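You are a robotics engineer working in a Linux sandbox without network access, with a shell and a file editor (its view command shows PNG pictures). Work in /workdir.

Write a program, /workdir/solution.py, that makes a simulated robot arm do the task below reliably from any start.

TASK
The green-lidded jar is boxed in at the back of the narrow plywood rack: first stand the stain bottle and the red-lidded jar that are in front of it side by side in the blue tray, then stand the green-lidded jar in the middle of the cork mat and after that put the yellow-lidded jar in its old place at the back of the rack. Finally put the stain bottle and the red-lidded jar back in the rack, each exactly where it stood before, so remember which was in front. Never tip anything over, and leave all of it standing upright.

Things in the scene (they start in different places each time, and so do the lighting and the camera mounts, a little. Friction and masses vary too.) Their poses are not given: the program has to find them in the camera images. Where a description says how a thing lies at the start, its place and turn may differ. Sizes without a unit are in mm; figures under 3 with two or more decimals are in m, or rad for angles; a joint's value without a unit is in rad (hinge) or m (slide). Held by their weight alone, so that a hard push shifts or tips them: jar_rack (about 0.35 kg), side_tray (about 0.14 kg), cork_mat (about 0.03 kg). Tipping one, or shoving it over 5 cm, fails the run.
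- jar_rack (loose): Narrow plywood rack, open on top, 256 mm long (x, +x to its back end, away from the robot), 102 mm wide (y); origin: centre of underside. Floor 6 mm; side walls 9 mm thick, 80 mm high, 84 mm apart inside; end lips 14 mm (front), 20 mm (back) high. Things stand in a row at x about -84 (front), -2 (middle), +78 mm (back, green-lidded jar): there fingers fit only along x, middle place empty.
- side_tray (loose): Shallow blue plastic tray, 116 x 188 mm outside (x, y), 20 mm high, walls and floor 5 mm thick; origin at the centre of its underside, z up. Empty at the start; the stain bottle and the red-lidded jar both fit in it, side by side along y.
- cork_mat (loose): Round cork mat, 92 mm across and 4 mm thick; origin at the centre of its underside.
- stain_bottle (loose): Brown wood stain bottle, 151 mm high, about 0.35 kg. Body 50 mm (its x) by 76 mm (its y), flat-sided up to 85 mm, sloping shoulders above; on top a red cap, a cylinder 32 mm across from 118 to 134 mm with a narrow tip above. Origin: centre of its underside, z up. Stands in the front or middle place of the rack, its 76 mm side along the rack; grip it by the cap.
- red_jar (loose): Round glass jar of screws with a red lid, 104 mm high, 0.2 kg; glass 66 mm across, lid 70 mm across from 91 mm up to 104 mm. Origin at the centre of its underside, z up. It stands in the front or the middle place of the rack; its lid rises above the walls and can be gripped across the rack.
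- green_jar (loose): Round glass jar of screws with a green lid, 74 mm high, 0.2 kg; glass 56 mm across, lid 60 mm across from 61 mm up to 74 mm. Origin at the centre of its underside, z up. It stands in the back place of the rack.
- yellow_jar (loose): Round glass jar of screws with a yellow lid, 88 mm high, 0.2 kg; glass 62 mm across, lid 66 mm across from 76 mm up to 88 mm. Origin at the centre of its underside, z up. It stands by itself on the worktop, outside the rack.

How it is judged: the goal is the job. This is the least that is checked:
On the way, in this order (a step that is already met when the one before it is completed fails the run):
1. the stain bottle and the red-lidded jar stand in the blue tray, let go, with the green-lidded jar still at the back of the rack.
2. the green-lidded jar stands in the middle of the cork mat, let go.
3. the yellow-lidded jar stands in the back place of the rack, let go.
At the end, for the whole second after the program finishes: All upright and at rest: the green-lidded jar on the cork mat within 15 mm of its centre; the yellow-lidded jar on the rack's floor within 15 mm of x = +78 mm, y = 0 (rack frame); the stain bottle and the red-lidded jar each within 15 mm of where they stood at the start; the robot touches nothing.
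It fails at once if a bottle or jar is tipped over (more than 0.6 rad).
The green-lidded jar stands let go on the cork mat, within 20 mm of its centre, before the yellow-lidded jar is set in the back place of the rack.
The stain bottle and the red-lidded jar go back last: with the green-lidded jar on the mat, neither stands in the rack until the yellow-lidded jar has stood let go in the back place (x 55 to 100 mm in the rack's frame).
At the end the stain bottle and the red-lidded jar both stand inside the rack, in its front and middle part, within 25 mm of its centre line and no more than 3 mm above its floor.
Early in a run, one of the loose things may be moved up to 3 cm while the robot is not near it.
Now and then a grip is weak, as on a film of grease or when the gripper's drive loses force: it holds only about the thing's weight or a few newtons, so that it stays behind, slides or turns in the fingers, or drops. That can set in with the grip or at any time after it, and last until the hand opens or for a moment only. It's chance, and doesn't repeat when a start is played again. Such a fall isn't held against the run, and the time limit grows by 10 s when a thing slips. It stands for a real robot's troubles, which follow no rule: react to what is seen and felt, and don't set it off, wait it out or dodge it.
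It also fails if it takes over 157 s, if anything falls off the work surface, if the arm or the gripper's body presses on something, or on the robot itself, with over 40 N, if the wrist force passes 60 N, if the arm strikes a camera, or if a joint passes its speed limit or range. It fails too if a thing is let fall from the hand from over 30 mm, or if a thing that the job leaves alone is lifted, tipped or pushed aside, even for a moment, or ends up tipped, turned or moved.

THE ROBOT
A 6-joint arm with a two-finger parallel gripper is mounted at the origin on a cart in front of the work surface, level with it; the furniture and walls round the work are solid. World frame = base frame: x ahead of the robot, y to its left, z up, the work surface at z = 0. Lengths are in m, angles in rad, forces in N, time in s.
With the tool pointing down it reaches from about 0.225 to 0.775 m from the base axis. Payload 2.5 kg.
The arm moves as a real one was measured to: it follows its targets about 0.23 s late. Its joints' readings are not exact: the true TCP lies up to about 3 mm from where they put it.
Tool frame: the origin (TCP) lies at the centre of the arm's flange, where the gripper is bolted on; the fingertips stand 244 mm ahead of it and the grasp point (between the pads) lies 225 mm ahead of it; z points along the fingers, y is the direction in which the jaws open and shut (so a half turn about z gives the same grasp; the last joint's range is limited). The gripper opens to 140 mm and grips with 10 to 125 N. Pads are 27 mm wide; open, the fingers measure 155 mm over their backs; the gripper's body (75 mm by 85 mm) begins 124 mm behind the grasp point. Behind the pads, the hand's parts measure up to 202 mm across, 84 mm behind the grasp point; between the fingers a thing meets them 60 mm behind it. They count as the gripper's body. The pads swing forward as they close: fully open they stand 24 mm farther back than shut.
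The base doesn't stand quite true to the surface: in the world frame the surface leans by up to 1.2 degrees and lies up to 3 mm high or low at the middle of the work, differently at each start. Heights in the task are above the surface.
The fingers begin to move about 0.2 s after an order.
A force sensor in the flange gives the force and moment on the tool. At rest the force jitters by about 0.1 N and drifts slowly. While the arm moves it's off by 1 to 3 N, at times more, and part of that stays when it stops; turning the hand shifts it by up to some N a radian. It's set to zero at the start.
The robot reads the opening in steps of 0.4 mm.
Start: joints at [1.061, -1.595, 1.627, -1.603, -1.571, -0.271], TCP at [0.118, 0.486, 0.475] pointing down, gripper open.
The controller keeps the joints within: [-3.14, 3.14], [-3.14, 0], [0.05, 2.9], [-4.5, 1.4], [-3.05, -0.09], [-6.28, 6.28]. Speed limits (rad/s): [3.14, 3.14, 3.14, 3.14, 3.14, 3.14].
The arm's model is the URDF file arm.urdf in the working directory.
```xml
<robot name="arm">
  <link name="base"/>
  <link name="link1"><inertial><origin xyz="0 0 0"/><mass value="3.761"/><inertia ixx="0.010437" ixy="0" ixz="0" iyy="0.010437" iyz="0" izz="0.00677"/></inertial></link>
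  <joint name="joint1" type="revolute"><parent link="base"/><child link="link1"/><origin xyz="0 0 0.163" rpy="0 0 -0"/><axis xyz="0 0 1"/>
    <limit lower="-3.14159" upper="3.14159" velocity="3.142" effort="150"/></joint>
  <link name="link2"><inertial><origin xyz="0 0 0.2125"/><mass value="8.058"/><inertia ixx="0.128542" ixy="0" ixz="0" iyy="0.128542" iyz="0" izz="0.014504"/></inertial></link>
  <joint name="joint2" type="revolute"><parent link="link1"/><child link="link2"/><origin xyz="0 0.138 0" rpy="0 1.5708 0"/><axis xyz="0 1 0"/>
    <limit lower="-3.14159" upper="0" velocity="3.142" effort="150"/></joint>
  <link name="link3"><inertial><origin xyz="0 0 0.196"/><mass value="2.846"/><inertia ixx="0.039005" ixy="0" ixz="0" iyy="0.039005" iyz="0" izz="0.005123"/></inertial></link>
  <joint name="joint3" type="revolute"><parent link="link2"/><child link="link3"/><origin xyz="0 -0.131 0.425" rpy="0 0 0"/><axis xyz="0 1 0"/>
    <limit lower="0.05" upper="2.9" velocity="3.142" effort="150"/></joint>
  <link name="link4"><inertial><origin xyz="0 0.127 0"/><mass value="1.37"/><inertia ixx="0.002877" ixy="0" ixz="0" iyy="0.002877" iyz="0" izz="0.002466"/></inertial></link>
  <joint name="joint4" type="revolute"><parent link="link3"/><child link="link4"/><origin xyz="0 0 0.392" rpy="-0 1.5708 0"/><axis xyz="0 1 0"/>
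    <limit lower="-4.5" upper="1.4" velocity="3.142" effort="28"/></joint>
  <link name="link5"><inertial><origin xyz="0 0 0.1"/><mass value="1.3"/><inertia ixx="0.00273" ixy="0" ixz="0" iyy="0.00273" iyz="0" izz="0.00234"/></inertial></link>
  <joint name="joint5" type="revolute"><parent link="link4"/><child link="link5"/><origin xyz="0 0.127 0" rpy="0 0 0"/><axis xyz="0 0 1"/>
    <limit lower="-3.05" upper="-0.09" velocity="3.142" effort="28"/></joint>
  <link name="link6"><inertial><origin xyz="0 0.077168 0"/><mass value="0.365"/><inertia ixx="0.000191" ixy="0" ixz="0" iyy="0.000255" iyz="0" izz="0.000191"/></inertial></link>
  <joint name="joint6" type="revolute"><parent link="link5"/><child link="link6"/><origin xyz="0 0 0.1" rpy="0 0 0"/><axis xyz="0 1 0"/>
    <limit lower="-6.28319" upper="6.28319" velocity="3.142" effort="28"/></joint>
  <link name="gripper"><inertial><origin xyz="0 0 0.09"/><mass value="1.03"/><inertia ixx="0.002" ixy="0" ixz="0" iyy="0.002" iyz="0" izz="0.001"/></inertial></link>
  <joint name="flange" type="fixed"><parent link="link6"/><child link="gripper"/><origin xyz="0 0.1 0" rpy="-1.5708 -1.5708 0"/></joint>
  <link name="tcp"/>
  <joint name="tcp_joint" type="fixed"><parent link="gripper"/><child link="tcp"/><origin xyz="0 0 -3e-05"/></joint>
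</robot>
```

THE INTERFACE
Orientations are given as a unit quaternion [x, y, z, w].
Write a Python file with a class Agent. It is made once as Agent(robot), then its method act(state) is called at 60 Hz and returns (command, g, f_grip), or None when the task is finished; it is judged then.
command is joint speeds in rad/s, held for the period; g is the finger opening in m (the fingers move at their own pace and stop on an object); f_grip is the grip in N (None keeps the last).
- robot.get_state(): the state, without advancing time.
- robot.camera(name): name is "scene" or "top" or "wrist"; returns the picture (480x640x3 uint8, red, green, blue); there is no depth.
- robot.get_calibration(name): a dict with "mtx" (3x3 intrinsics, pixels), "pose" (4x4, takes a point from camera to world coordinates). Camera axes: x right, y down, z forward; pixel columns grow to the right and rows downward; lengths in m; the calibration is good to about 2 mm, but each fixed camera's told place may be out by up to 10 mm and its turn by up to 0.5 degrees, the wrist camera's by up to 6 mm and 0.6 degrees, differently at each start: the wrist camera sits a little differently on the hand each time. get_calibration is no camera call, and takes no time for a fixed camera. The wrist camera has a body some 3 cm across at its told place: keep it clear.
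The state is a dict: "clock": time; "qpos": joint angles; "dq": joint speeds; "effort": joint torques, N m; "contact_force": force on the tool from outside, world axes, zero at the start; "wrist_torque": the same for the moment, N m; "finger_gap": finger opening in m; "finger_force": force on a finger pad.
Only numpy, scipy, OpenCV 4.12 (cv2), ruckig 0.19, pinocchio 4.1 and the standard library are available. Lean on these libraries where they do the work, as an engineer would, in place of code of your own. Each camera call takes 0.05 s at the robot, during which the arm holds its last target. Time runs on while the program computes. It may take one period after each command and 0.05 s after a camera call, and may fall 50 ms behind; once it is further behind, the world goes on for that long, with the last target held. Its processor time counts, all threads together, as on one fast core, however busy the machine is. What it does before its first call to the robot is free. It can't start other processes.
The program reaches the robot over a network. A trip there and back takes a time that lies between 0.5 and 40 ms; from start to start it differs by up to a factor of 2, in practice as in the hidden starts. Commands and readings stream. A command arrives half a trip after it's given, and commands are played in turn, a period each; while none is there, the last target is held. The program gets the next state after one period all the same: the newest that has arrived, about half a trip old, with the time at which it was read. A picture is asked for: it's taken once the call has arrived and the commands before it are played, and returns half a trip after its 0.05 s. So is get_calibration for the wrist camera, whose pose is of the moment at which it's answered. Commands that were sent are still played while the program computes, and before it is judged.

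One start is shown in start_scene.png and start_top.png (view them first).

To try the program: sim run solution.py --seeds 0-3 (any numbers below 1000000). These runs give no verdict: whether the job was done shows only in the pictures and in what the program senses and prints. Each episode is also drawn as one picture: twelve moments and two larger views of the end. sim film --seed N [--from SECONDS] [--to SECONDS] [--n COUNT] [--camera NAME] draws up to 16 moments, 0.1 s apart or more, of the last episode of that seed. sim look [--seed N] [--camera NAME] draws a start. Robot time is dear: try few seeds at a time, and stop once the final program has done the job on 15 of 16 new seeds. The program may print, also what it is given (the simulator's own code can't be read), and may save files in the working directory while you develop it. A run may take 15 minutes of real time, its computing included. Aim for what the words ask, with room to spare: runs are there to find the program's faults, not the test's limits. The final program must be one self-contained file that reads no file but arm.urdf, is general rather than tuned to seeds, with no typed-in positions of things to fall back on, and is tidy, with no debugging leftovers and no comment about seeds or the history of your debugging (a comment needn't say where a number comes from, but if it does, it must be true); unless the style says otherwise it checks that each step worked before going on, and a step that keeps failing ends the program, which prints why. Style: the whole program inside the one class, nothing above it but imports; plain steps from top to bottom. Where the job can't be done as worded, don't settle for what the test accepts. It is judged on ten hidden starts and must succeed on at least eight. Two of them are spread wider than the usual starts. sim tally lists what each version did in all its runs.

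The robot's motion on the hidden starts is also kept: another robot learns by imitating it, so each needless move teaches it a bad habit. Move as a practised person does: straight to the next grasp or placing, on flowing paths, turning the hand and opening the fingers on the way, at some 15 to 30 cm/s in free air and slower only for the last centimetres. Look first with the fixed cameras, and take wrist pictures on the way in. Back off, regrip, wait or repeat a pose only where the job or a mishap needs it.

View /workdir/start_scene.png

View /workdir/start_top.png

```bash
cd /workdir; ls -la; sim --help; cat arm.urdf | head -5; nproc; which python python3; python3 -c "import cv2,pinocchio,ruckig,scipy;print('ok')"
```

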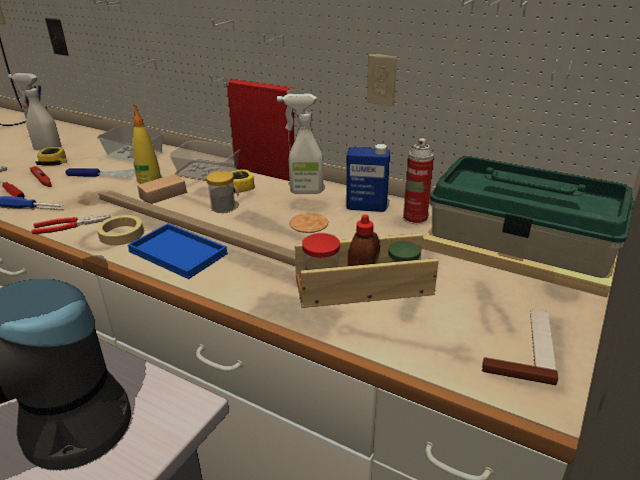

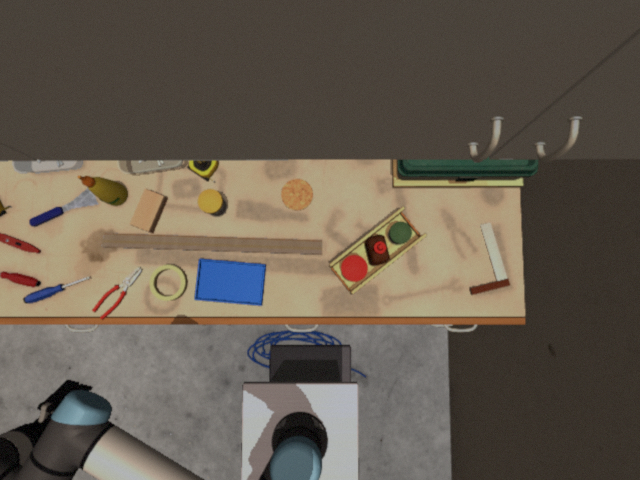

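```text
total 924
drwxr-xr-x  3 agent agent   4096 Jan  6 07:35 .
drwxr-xr-x 23 root  root    4096 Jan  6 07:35 ..
-rw-r--r--  1 agent agent   2853 Jan  1  1970 arm.urdf
drwxr-xr-x  2 agent agent   4096 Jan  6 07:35 pics
-rw-r--r--  1 agent agent 471547 Jan  1  1970 start_scene.png
-rw-r--r--  1 agent agent 452125 Jan  1  1970 start_top.png
usage: sim [-h] {run,look,film,tally} ...

positional arguments:
  {run,look,film,tally}

options:
  -h, --help            show this help message and exit
<robot name="arm">
  <link name="base"/>
  <link name="link1"><inertial><origin xyz="0 0 0"/><mass value="3.761"/><inertia ixx="0.010437" ixy="0" ixz="0" iyy="0.010437" iyz="0" izz="0.00677"/></inertial></link>
  <joint name="joint1" type="revolute"><parent link="base"/><child link="link1"/><origin xyz="0 0 0.163" rpy="0 0 -0"/><axis xyz="0 0 1"/>
    <limit lower="-3.14159" upper="3.14159" velocity="3.142" effort="150"/></joint>
4
/bin/python
/bin/python3
ok
```

```bash
cd /workdir; sim run --help; sim look --help; sim film --help; sim tally; ls pics; for s in 1 2 3 4 5 6; do sim look --seed $s; done; ls pics
```

```text
usage: sim run [-h] [--seeds SEEDS] [--film] program

positional arguments:
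  program

options:
  -h, --help     show this help message and exit
  --seeds SEEDS
  --film
usage: sim look [-h] [--seed SEED] [--camera CAMERA]

options:
  -h, --help       show this help message and exit
  --seed SEED
  --camera CAMERA
usage: sim film [-h] [--seed SEED] [--from START] [--to STOP] [--n N]
                [--camera CAMERA]

options:
  -h, --help       show this help message and exit
  --seed SEED
  --from START
  --to STOP
  --n N
  --camera CAMERA
no runs yet
picture: /workdir/pics/look_1.png
picture: /workdir/pics/look_2.png
picture: /workdir/pics/look_3.png
picture: /workdir/pics/look_4.png
picture: /workdir/pics/look_5.png
picture: /workdir/pics/look_6.png
look_1.png
look_2.png
look_3.png
look_4.png
look_5.png
look_6.png
```

View /workdir/pics/look_1.png

```bash
cd /workdir; python -c "
import cv2;print(cv2.imread('pics/look_1.png').shape)"; for s in 1 2; do sim look --seed $s --camera top; done; sim look --seed 1 --camera wrist; ls pics
```

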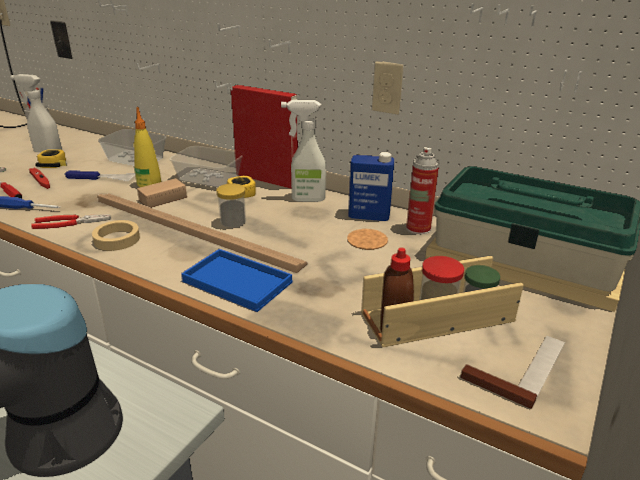

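```text
(480, 640, 3)
picture: /workdir/pics/look_7.png
picture: /workdir/pics/look_8.png
picture: /workdir/pics/look_9.png
look_1.png
look_2.png
look_3.png
look_4.png
look_5.png
look_6.png
look_7.png
look_8.png
look_9.png
```

```bash
cd /workdir; mkdir -p data; cat > grab.py <<'E'
import numpy as np, cv2, pickle, time, os
class Agent:
    def __init__(s, robot):
        s.r=robot
    def act(s, st):
        d={'st':st}
        for n in ('scene','top','wrist'):
            d[n]=s.r.camera(n); d[n+'_cal']=s.r.get_calibration(n)
        k=len([f for f in os.listdir('data') if f.startswith('start')])
        pickle.dump(d,open('data/start_%d.pkl'%time.time_ns(),'wb'))
        np.set_printoptions(precision=4,suppress=True)
        if k==0:
            print(st)
            for n in ('scene','top','wrist'): print(n,d[n+'_cal'])
        return None
E
sim run grab.py --seeds 0-11; ls data pics
```

```text
seed 0: ran (1.45 s)
  peaks (forces smoothed over 0.04 s; joint_speed as a share of its limit): {'wrist_N': 0.03, 'joint_speed': 0.0}
seed 1: ran (1.45 s)
  peaks (forces smoothed over 0.04 s; joint_speed as a share of its limit): {'wrist_N': 0.02, 'joint_speed': 0.0}
seed 2: ran (1.45 s)
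  peaks (forces smoothed over 0.04 s; joint_speed as a share of its limit): {'wrist_N': 0.04, 'joint_speed': 0.0}
seed 3: ran (1.45 s)
  peaks (forces smoothed over 0.04 s; joint_speed as a share of its limit): {'wrist_N': 0.02, 'joint_speed': 0.0}
  printed:
    {'clock': 0.0, 'qpos': array([ 1.0607, -1.5945,  1.6272, -1.6035, -1.5707, -0.2713]), 'dq': array([-0.001 ,  0.0005, -0.0001,  0.0008, -0.0008, -0.0003]), 'effort': array([  0.5561, -23.098 , -23.6669,  -2.6067,   0.0411,  -0.0034]), 'contact_force': array([0., 0., 0.]), 'wrist_torque': array([-0.0046,  0.0007,  0.0035]), 'finger_force': 0.0, 'finger_gap': 0.140049}
    scene {'mtx': array([[544.7876,   0.    , 305.797 ],
           [  0.    , 544.7876, 244.7525],
           [  0.    ,   0.    ,   1.    ]]), 'pose': array([[ 0.5491, -0.3864,  0.7411, -0.2995],
           [-0.8352, -0.2865,  0.4694, -0.5746],
           [ 0.031 , -0.8767, -0.4801,  0.5864],
           [ 0.    ,  0.    ,  0.    ,  1.    ]])}
    top {'mtx': array([[484.3808,   0.    , 322.7745],
           [  0.    , 484.3808, 245.1   ],
           [  0.    ,   0.    ,   1.    ]]), 'pose': array([[-0.0122, -0.9913,  0.131 ,  0.3642],
           [-0.9999,  0.0131,  0.0061, -0.0671],
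           [-0.0077, -0.1309, -0.9914,  1.3587],
           [ 0.    ,  0.    ,  0.    ,  1.    ]])}
    wrist {'mtx': array([[337.7396,   0.    , 315.1275],
           [  0.    , 337.7396, 241.0078],
           [  0.    ,   0.    ,   1.    ]]), 'pose': array([[ 0.9717, -0.2291, -0.0577,  0.1186],
           [-0.2362, -0.9425, -0.2364,  0.5696],
           [-0.0002,  0.2433, -0.97  ,  0.4555],
           [ 0.    ,  0.    ,  0.    ,  1.    ]])}
seed 4: ran (1.45 s)
  peaks (forces smoothed over 0.04 s; joint_speed as a share of its limit): {'wrist_N': 0.03, 'joint_speed': 0.0}
seed 5: ran (1.45 s)
  peaks (forces smoothed over 0.04 s; joint_speed as a share of its limit): {'wrist_N': 0.02, 'joint_speed': 0.0}
seed 6: ran (1.45 s)
  peaks (forces smoothed over 0.04 s; joint_speed as a share of its limit): {'wrist_N': 0.02, 'joint_speed': 0.0}
seed 7: ran (1.45 s)
  peaks (forces smoothed over 0.04 s; joint_speed as a share of its limit): {'wrist_N': 0.02, 'joint_speed': 0.0}
seed 8: ran (1.45 s)
  peaks (forces smoothed over 0.04 s; joint_speed as a share of its limit): {'wrist_N': 0.03, 'joint_speed': 0.0}
seed 9: ran (1.45 s)
  peaks (forces smoothed over 0.04 s; joint_speed as a share of its limit): {'wrist_N': 0.03, 'joint_speed': 0.0}
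seed 10: ran (1.45 s)
  peaks (forces smoothed over 0.04 s; joint_speed as a share of its limit): {'wrist_N': 0.02, 'joint_speed': 0.0}
seed 11: ran (1.45 s)
  peaks (forces smoothed over 0.04 s; joint_speed as a share of its limit): {'wrist_N': 0.02, 'joint_speed': 0.0}
12 run
data:
start_1799220956172835176.pkl
start_1799220956239283912.pkl
start_1799220956267432961.pkl
start_1799220957204617295.pkl
start_1799220959347276867.pkl
start_1799220959371757266.pkl
start_1799220959518494767.pkl
start_1799220961885180166.pkl
start_1799220964046863457.pkl
start_1799220964064757966.pkl
start_1799220964194544488.pkl
start_1799220965676843600.pkl

pics:
look_1.png
look_2.png
look_3.png
look_4.png
look_5.png
look_6.png
look_7.png
look_8.png
look_9.png
```

```bash
cd /workdir; cat > mont.py <<'E'
import pickle,glob,cv2,numpy as np
D=[pickle.load(open(f,'rb')) for f in sorted(glob.glob('data/start*'))]
np.set_printoptions(precision=3,suppress=True,linewidth=150)
def rect(d,n,z=0,res=0.0015):
    K=d[n+'_cal']['mtx'];T=np.linalg.inv(d[n+'_cal']['pose'])
    xs=np.arange(0.85,0.2,-res);ys=np.arange(0.5,-0.5,-res)
    X,Y=np.meshgrid(xs,ys,indexing='ij');P=np.stack([X,Y,X*0+z],-1)@T[:3,:3].T+T[:3,3]
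    uv=P@K.T;uv=(uv[...,:2]/uv[...,2:]).astype('f4')
    return cv2.remap(d[n],uv[...,0],uv[...,1],cv2.INTER_CUBIC)
if __name__=='__main__':
  im=[rect(d,'top') for d in D]
  cv2.imwrite('m1.png',np.vstack([np.hstack(im[i:i+3]) for i in range(0,12,3)])[...,::-1])
  im=[d['scene'] for d in D]
  cv2.imwrite('m2.png',np.vstack([np.hstack(im[i:i+3]) for i in range(0,12,3)])[...,::-1])
  cv2.imwrite('m3.png',D[0]['wrist'][...,::-1])
  for d in D: print(d['top_cal']['pose'][:3,3],d['scene_cal']['pose'][:3,3],d['wrist_cal']['pose'][:3,3],d['wrist_cal']['mtx'][0],d['st']['qpos'])
E
python mont.py
```

View /workdir/m1.png

View /workdir/m2.png

View /workdir/m3.png

```text
[ 0.364 -0.067  1.359] [-0.3   -0.575  0.586] [0.119 0.57  0.456] [337.74    0.    315.127] [ 1.061 -1.594  1.627 -1.604 -1.571 -0.271]
[ 0.372 -0.078  1.369] [-0.301 -0.592  0.593] [0.119 0.57  0.456] [337.74    0.    315.127] [ 1.061 -1.594  1.627 -1.603 -1.571 -0.271]
[ 0.409 -0.048  1.339] [-0.265 -0.566  0.612] [0.119 0.57  0.456] [337.74    0.    315.127] [ 1.061 -1.594  1.627 -1.604 -1.571 -0.271]
[ 0.392 -0.055  1.348] [-0.292 -0.593  0.596] [0.119 0.57  0.456] [337.74    0.    315.127] [ 1.061 -1.595  1.627 -1.603 -1.571 -0.271]
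[ 0.366 -0.076  1.362] [-0.284 -0.567  0.59 ] [0.119 0.57  0.456] [337.74    0.    315.127] [ 1.061 -1.595  1.627 -1.604 -1.571 -0.271]
[ 0.391 -0.075  1.372] [-0.265 -0.558  0.636] [0.119 0.57  0.456] [337.74    0.    315.127] [ 1.061 -1.595  1.627 -1.604 -1.571 -0.271]
[ 0.405 -0.047  1.337] [-0.274 -0.559  0.638] [0.119 0.57  0.456] [337.74    0.    315.127] [ 1.061 -1.594  1.627 -1.603 -1.571 -0.271]
[ 0.375 -0.065  1.335] [-0.313 -0.586  0.579] [0.119 0.57  0.456] [337.74    0.    315.127] [ 1.061 -1.594  1.627 -1.604 -1.571 -0.271]
[ 0.397 -0.069  1.372] [-0.298 -0.566  0.606] [0.119 0.57  0.456] [337.74    0.    315.127] [ 1.061 -1.594  1.627 -1.603 -1.571 -0.271]
[ 0.384 -0.045  1.364] [-0.29  -0.548  0.612] [0.119 0.57  0.456] [337.74    0.    315.127] [ 1.061 -1.595  1.627 -1.603 -1.571 -0.271]
[ 0.374 -0.046  1.36 ] [-0.301 -0.564  0.623] [0.119 0.57  0.456] [337.74    0.    315.127] [ 1.061 -1.595  1.627 -1.603 -1.571 -0.271]
[ 0.354 -0.045  1.332] [-0.311 -0.558  0.611] [0.119 0.57  0.456] [337.74    0.    315.127] [ 1.061 -1.595  1.627 -1.604 -1.571 -0.271]
```

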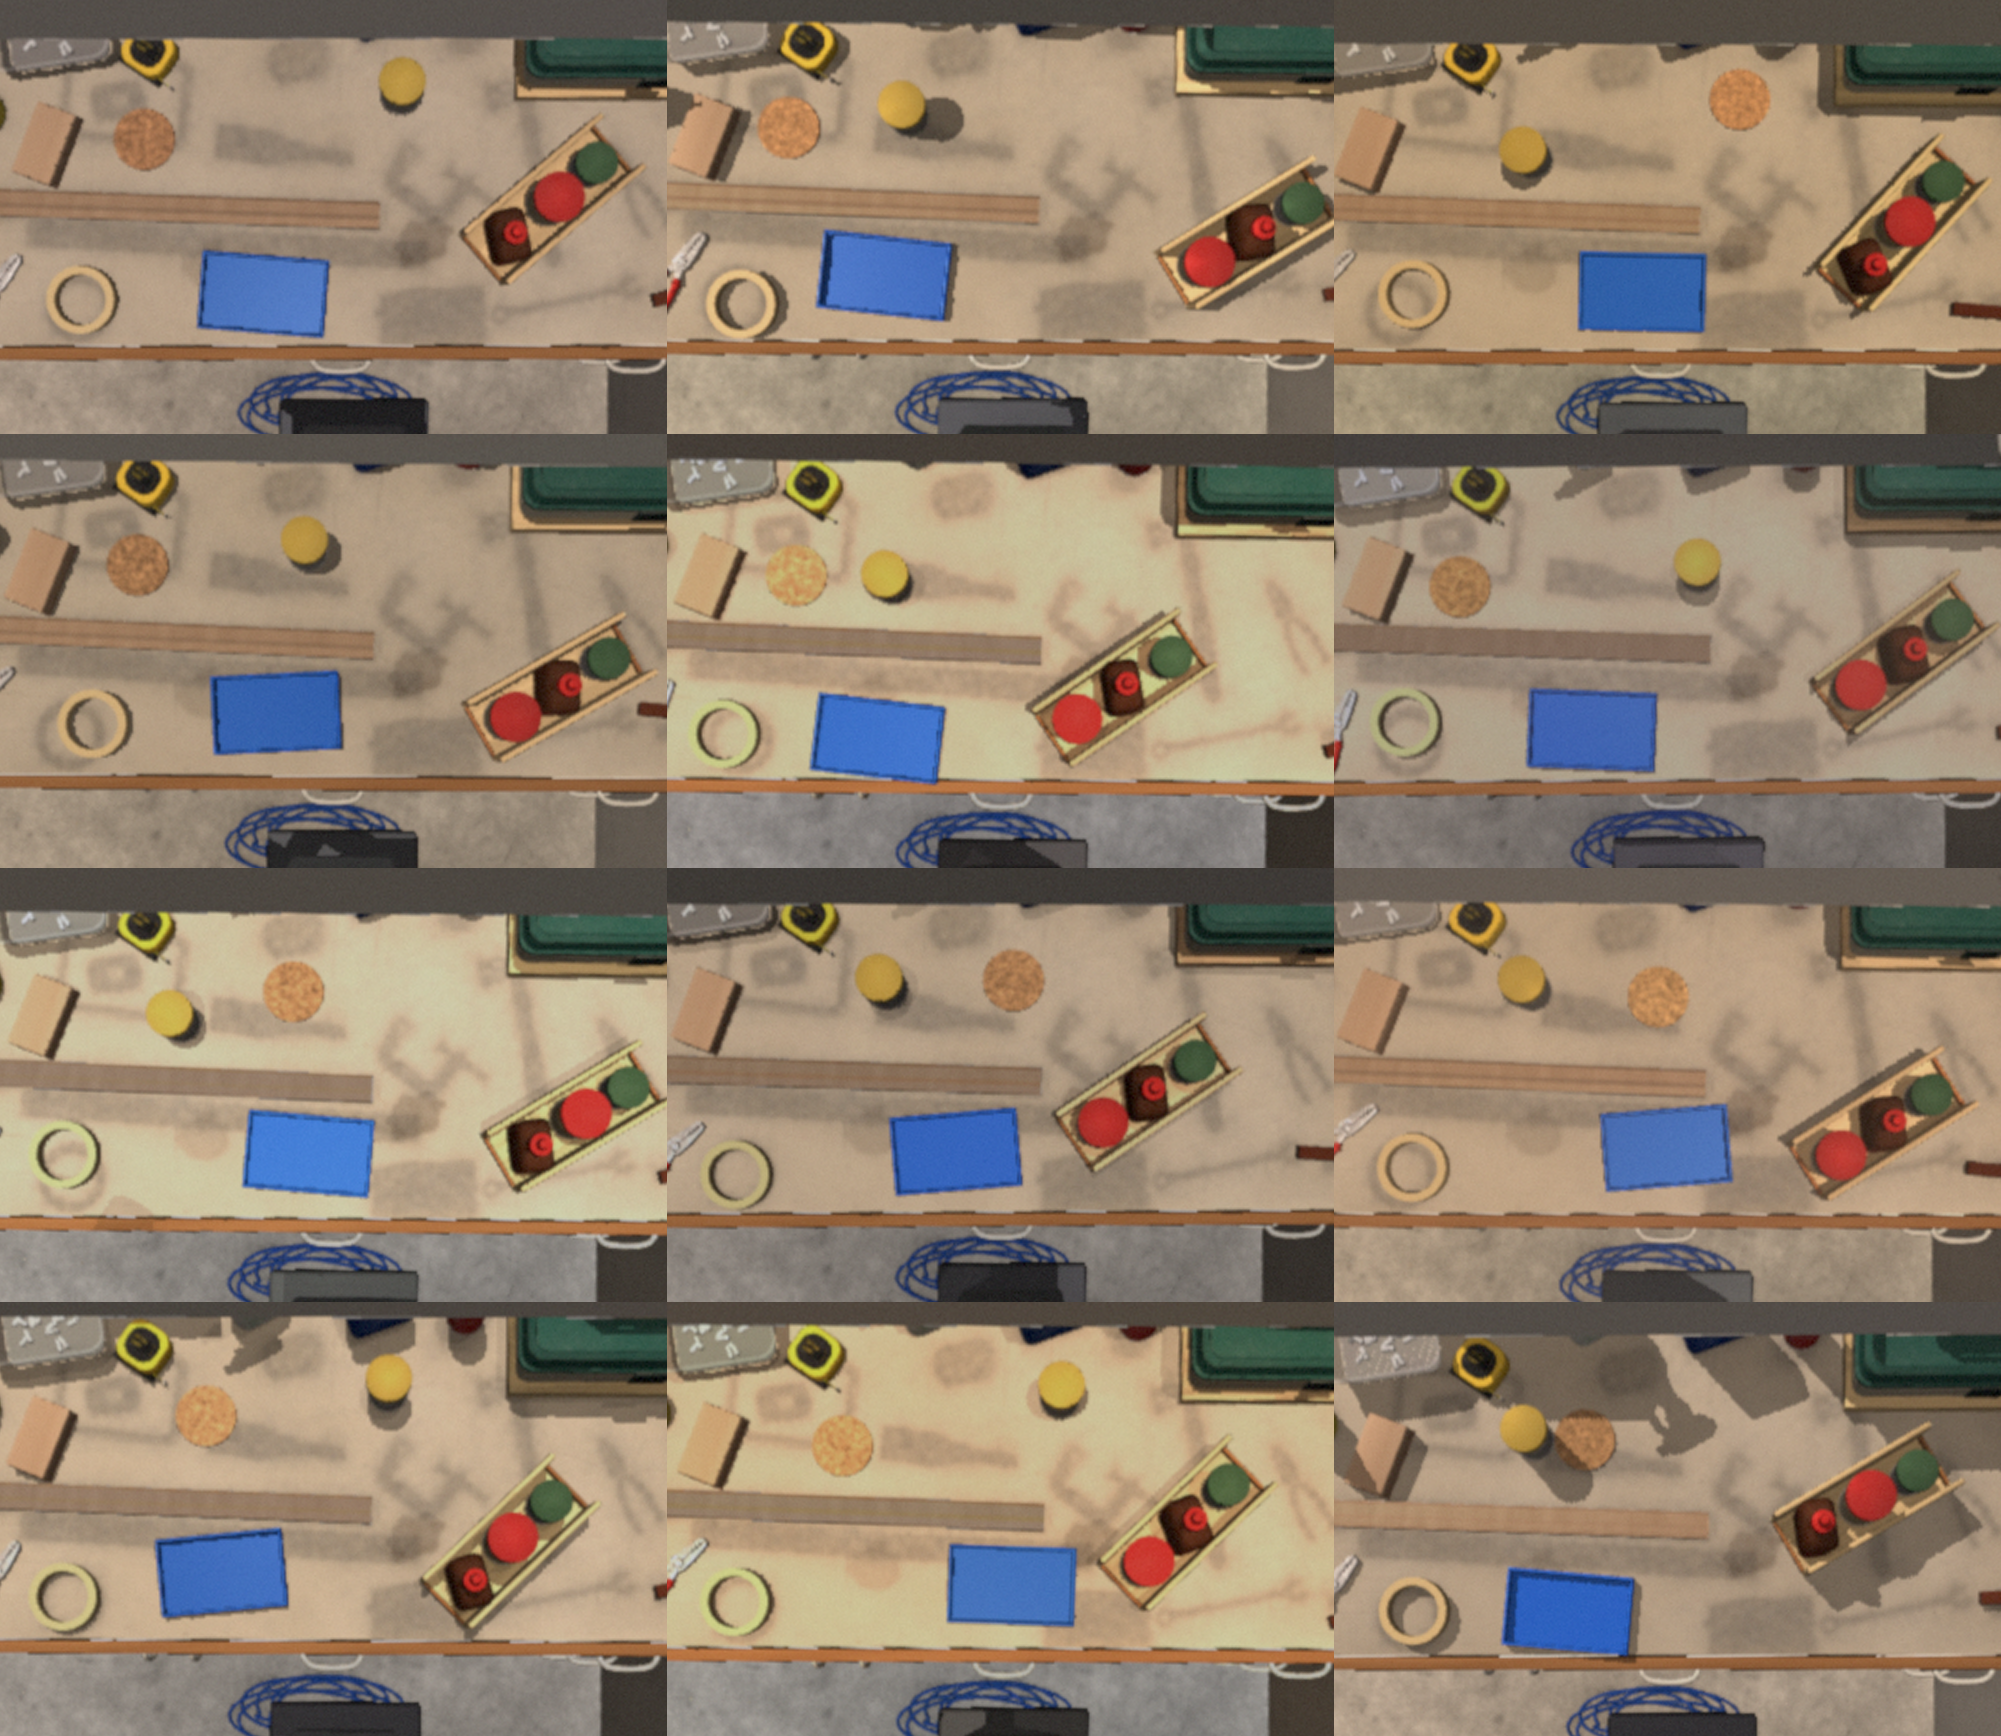

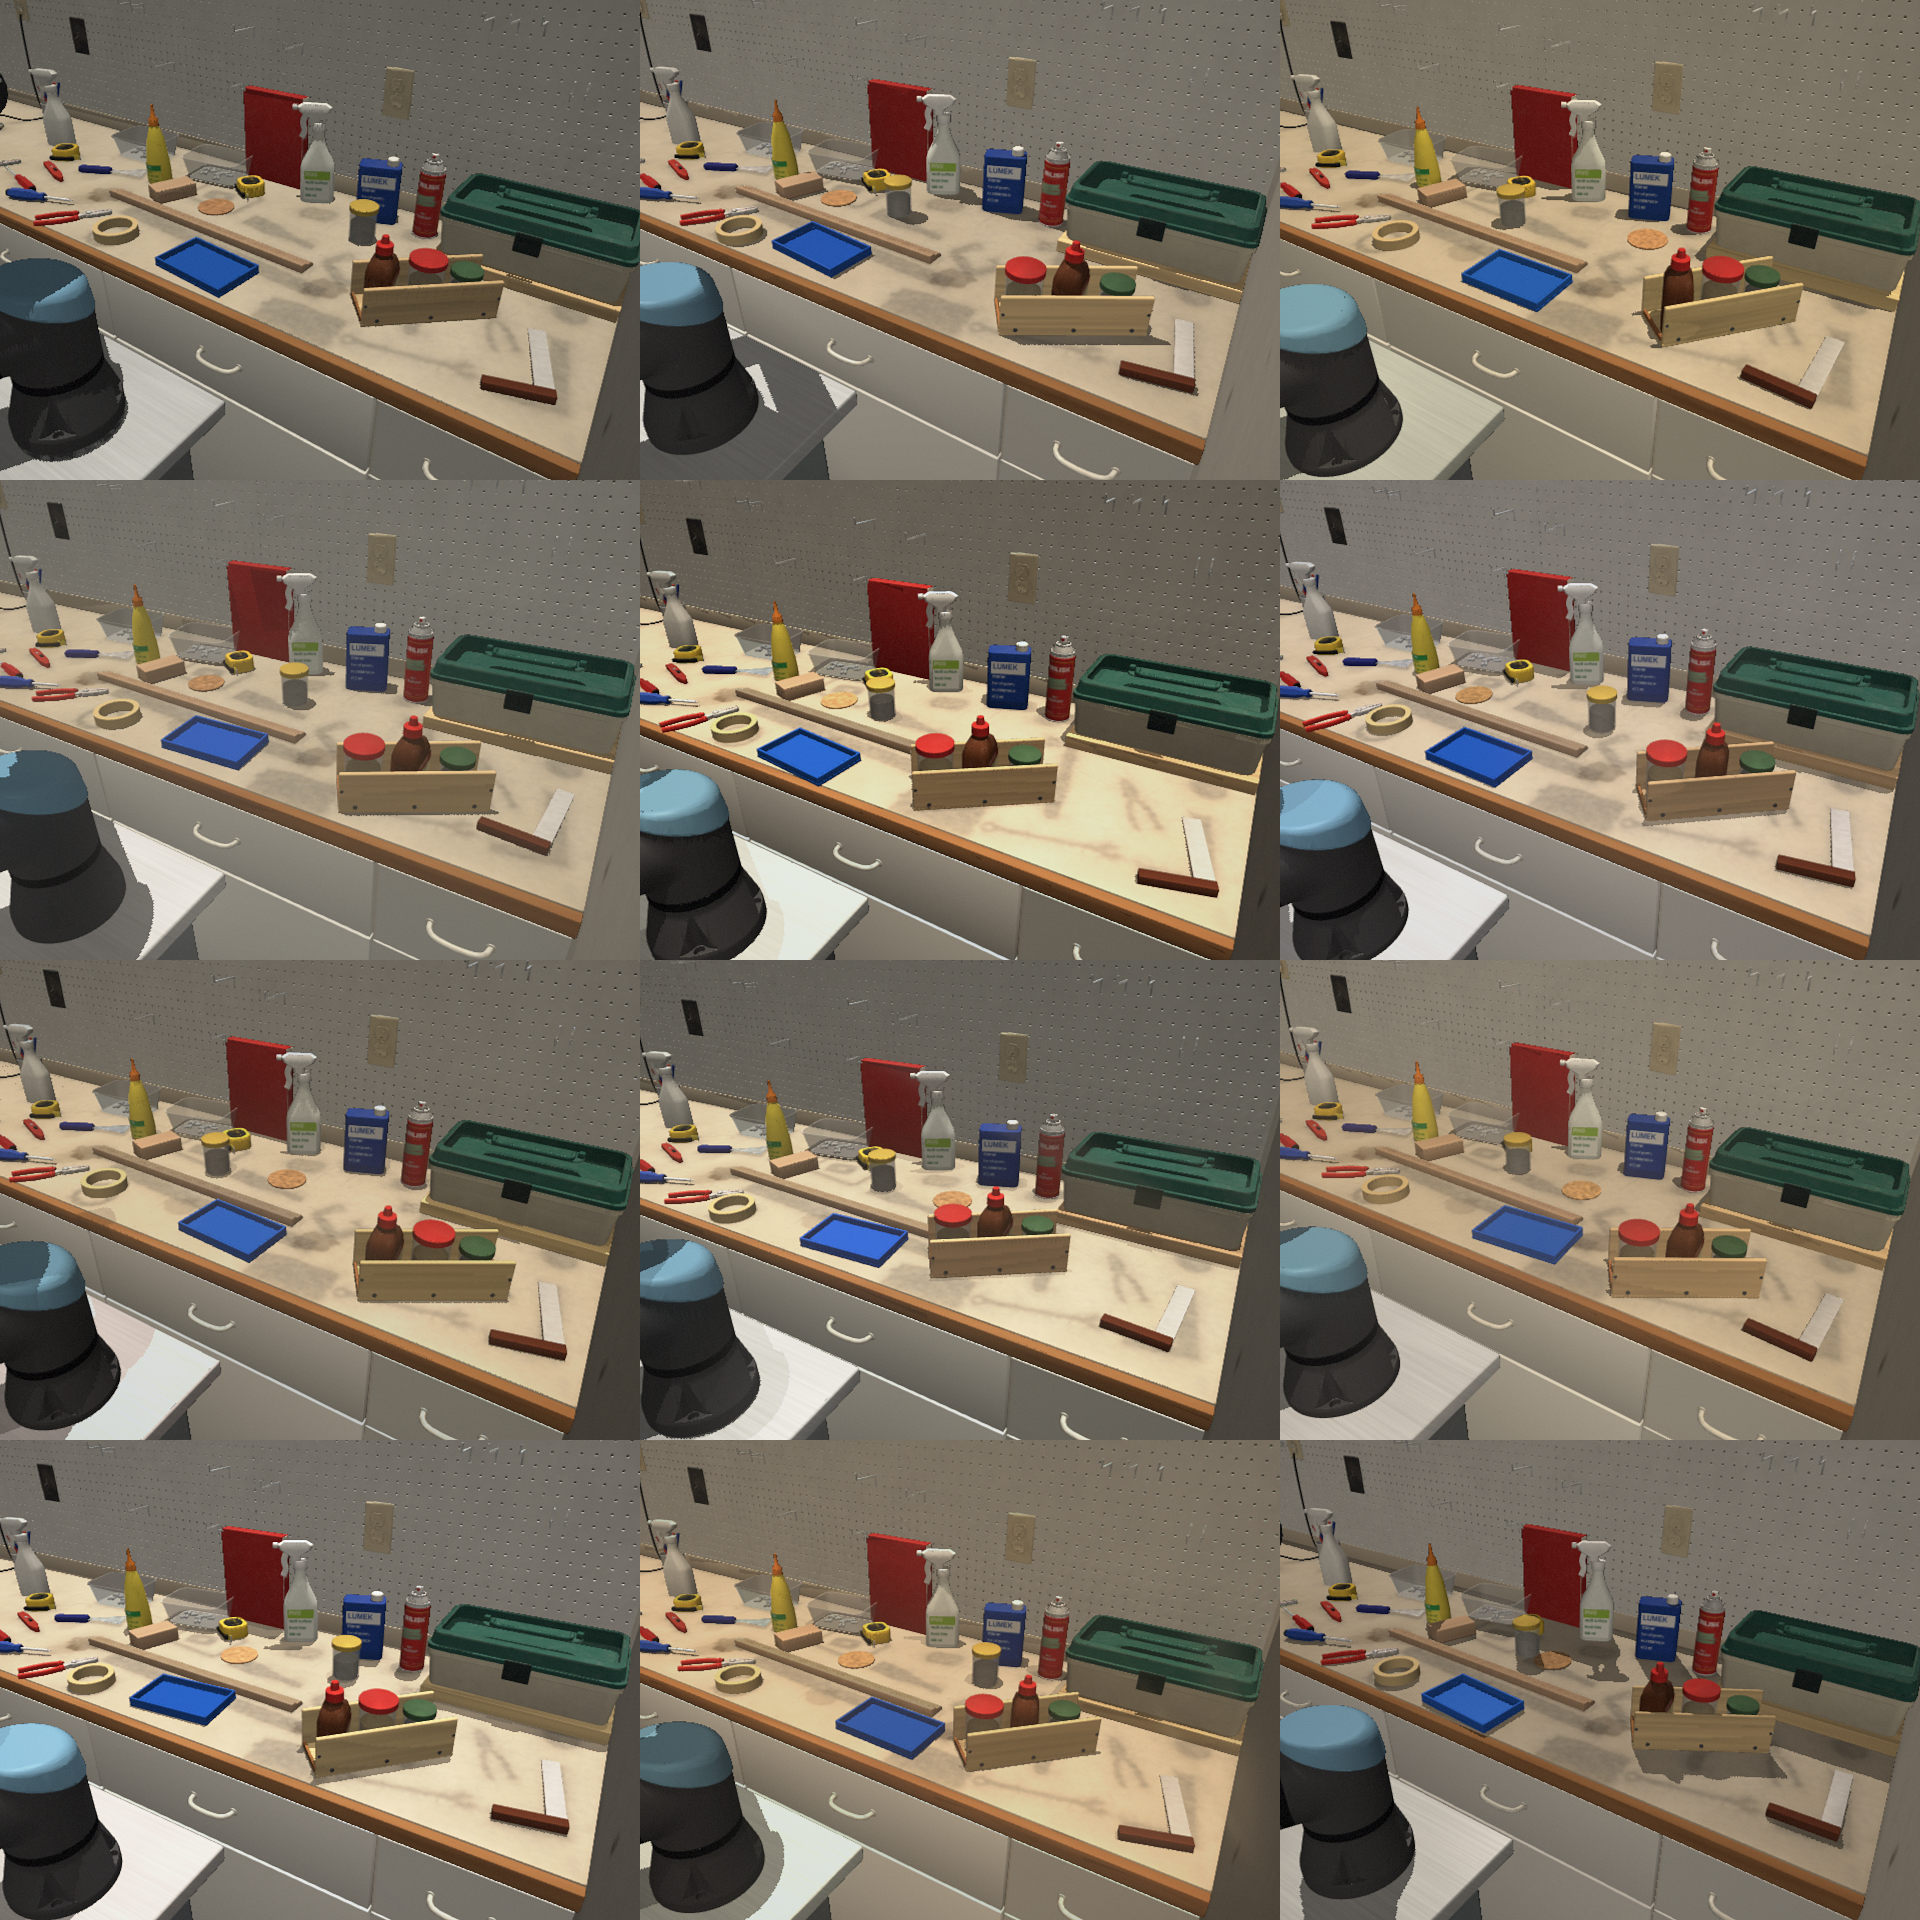

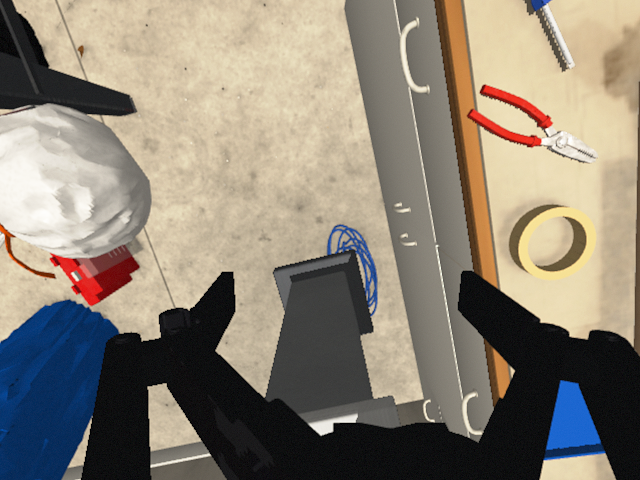

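```bash
cd /workdir; cat > explore.py <<'E'
import numpy as np, cv2, pickle, time, pinocchio as pin
class Agent:
    def __init__(s, robot):
        s.r=robot; s.m=pin.buildModelFromUrdf('arm.urdf'); s.d=s.m.createData(); s.f=s.m.getFrameId('tcp')
        s.gen=s.run(); s.log=[]; s.pics=[]; s.g=0.14
    def fk(s,q):
        pin.framesForwardKinematics(s.m,s.d,q); return s.d.oMf[s.f].copy()
    def ik(s,M,q):
        for i in range(30):
            e=pin.log6(s.fk(q).actInv(M)).vector
            if np.linalg.norm(e)<1e-6: break
            q=q+np.linalg.solve(pin.computeFrameJacobian(s.m,s.d,q,s.f),e)
        return q
    def act(s, st):
        s.st=st
        try: v=next(s.gen)
        except StopIteration:
            pickle.dump((s.log,s.pics),open('data/ex_%d.pkl'%time.time_ns(),'wb')); return None
        s.log.append((st,s.q.copy(),s.g))
        return v,s.g,20
    def pic(s,n,tag):
        a=s.r.get_state(); im=s.r.camera(n); b=s.r.get_state(); c=s.r.get_calibration(n); e=s.r.get_state()
        s.pics.append(dict(n=n,tag=tag,im=im,cal=c,a=a,b=b,e=e))
    def go(s,p,yaw,T,tilt=0,pics=()):
        M0=s.fk(s.q); R=pin.rpy.rpyToMatrix(0,0,yaw)@pin.rpy.rpyToMatrix(0,tilt,0)@s.R0
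        M1=pin.SE3(R,np.array(p)-R[:,2]*0.225); w=pin.log3(M0.rotation.T@R); n=int(T*60)
        for i in range(1,n+1):
            u=i/n;u=u**3*(10-15*u+6*u*u)
            q=s.ik(pin.SE3(M0.rotation@pin.exp3(w*u),M0.translation*(1-u)+u*M1.translation),s.q)
            v=(q-s.q)*60; s.q=q
            yield v
            if i in pics: s.pic('wrist','moving')
        for i in range(30): yield np.zeros(6)
    def run(s):
        s.q=s.st['qpos'].copy()
        for n in ('scene','top','wrist'): s.pic(n,'start')
        M=s.fk(s.q); C=M.inverse().homogeneous@s.pics[-1]['cal']['pose']; print(M,C)
        sg=np.sign(C[0,3]); s.R0=np.array([[sg,0,0],[0,-sg,0],[0,0,-1.]])
        im=s.pics[1]['im']; cal=s.pics[1]['cal']; h=cv2.cvtColor(im,cv2.COLOR_RGB2HSV)
        def back(uv,z):
            r=cal['pose'][:3,:3]@np.linalg.solve(cal['mtx'],[*uv,1]); o=cal['pose'][:3,3]; return o+r*(z-o[2])/r[2]
        m=cv2.inRange(h,(0,150,110),(5,255,255))|cv2.inRange(h,(172,150,110),(180,255,255))
        n,l,S,c=cv2.connectedComponentsWithStats(m); k=1+np.argmax(S[1:,4]); red=back(c[k],0.11); print(red)
        r=np.radians
        yield from s.go([0.35,0.2,0.25],r(100),1.6); s.pic('wrist','tray')
        yield from s.go([red[0],red[1],0.22],r(125),2,pics=(50,70,90)); s.pic('wrist','rack22'); s.pic('top','rack')
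        s.g=0.09
        yield from s.go([red[0],red[1],0.19],r(125),.6); s.pic('wrist','rack19')
        s.g=0.06
        yield from s.go([red[0],red[1],0.22],r(215),1.5); s.pic('wrist','rack22b')
        s.g=0.0
        yield from s.go([0.45,0.05,0.2],r(180),1.5); s.pic('wrist','mid')
        s.g=0.14
        yield from s.go([0.50,0.05,0.35],r(180),2,tilt=r(65)); s.pic('wrist','cab')
        yield from s.go([0.50,-0.1,0.42],r(180),1.5,tilt=r(80)); s.pic('wrist','cab2'); s.pic('scene','cab2')
E
python - <<'E'
import pinocchio as pin,numpy as np,pickle,glob
from explore import Agent
a=Agent(None);np.set_printoptions(precision=4,suppress=True)
for f in sorted(glob.glob('data/start*'))[:2]:
    d=pickle.load(open(f,'rb'));M=a.fk(d['st']['qpos']);C=M.inverse().homogeneous@d['wrist_cal']['pose'];print(M,C)
sg=np.sign(C[0,3]);R0=np.array([[sg,0,0],[0,-sg,0],[0,0,-1.]]);r=np.radians
q=d['st']['qpos']
for p,y,t in [([.35,.2,.25],100,0),([.45,-.25,.2],125,0),([.45,-.25,.2],215,0),([.45,.05,.2],180,0),([.5,.05,.35],180,30),([.5,.05,.35],180,65),([.5,-.1,.42],180,80)]:
    R=pin.rpy.rpyToMatrix(0,0,r(y))@pin.rpy.rpyToMatrix(0,r(t),0)@R0
    q=a.ik(pin.SE3(R,np.array(p)-R[:,2]*.225),q);print(q,R[:,2],[a.d.oMi[i].translation for i in (3,4,5,6)])
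E
```

```text
  R =
    0.236518     0.971627 -5.32401e-05
    0.971627    -0.236518  1.29545e-05
-5.26441e-09 -5.47935e-05           -1
  p = 0.118252 0.485829 0.475087
 [[ 0.0003 -0.97   -0.2433  0.0815]
 [ 1.      0.0003 -0.0001 -0.0195]
 [ 0.0002 -0.2433  0.97    0.0196]
 [ 0.      0.      0.      1.    ]]
  R =
    0.236518     0.971627  2.49234e-06
    0.971627    -0.236518 -5.94757e-05
-5.71987e-05  1.64887e-05           -1
  p =  0.11824 0.485826 0.475074
 [[ 0.0003 -0.97   -0.2432  0.0815]
 [ 1.      0.0003 -0.0002 -0.0194]
 [ 0.0003 -0.2432  0.97    0.0195]
 [ 0.      0.      0.      1.    ]]
[ 0.1803 -1.837   1.8321 -1.5658 -1.5708 -1.565 ] [ 0.  0. -1.] [array([-0.1112, -0.0132,  0.573 ]), array([0.2744, 0.0571, 0.575 ]), array([0.2516, 0.1821, 0.575 ]), array([0.35 , 0.2  , 0.575])]
[-0.7704 -1.547   1.7082 -1.732  -1.5708 -2.9521] [ 0.  0. -1.] [array([ 0.0121, -0.002 ,  0.5879]), array([ 0.2898, -0.2715,  0.525 ]), array([ 0.3782, -0.1804,  0.525 ]), array([ 0.45 , -0.25 ,  0.525])]
[-0.7704 -1.547   1.7082 -1.732  -1.5708 -4.5229] [ 0.  0. -1.] [array([ 0.0121, -0.002 ,  0.5879]), array([ 0.2898, -0.2715,  0.525 ]), array([ 0.3782, -0.1804,  0.525 ]), array([ 0.45 , -0.25 ,  0.525])]
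[-0.1898 -1.7005  1.8528 -1.7231 -1.5708 -3.3314] [ 0.  0. -1.] [array([-0.0527,  0.0172,  0.5844]), array([ 0.3278, -0.0559,  0.525 ]), array([0.3518, 0.0689, 0.525 ]), array([0.45 , 0.05 , 0.525])]
[-0.2565 -1.9683  1.8973 -2.0091 -1.4436 -3.365 ] [ 0.5   -0.    -0.866] [array([-0.1574,  0.0485,  0.5549]), array([ 0.2208, -0.0507,  0.5827]), array([0.2531, 0.0722, 0.5827]), array([0.3375, 0.05  , 0.6314])]
[-0.4476 -2.2336  2.4902 -2.9209 -1.1678 -3.3418] [ 0.9063 -0.     -0.4226] [array([-0.2327,  0.1195,  0.498 ]), array([ 0.1091, -0.0446,  0.3985]), array([0.1641, 0.0699, 0.3985]), array([0.2055, 0.05  , 0.4873])]
[-1.2159 -2.247   2.5241 -2.9491 -0.3939 -3.5798] [ 0.9848 -0.     -0.1736] [array([-0.0859,  0.2518,  0.4945]), array([ 0.0452, -0.1017,  0.3873]), array([ 0.1642, -0.0576,  0.3873]), array([ 0.18  , -0.1   ,  0.4764])]
```

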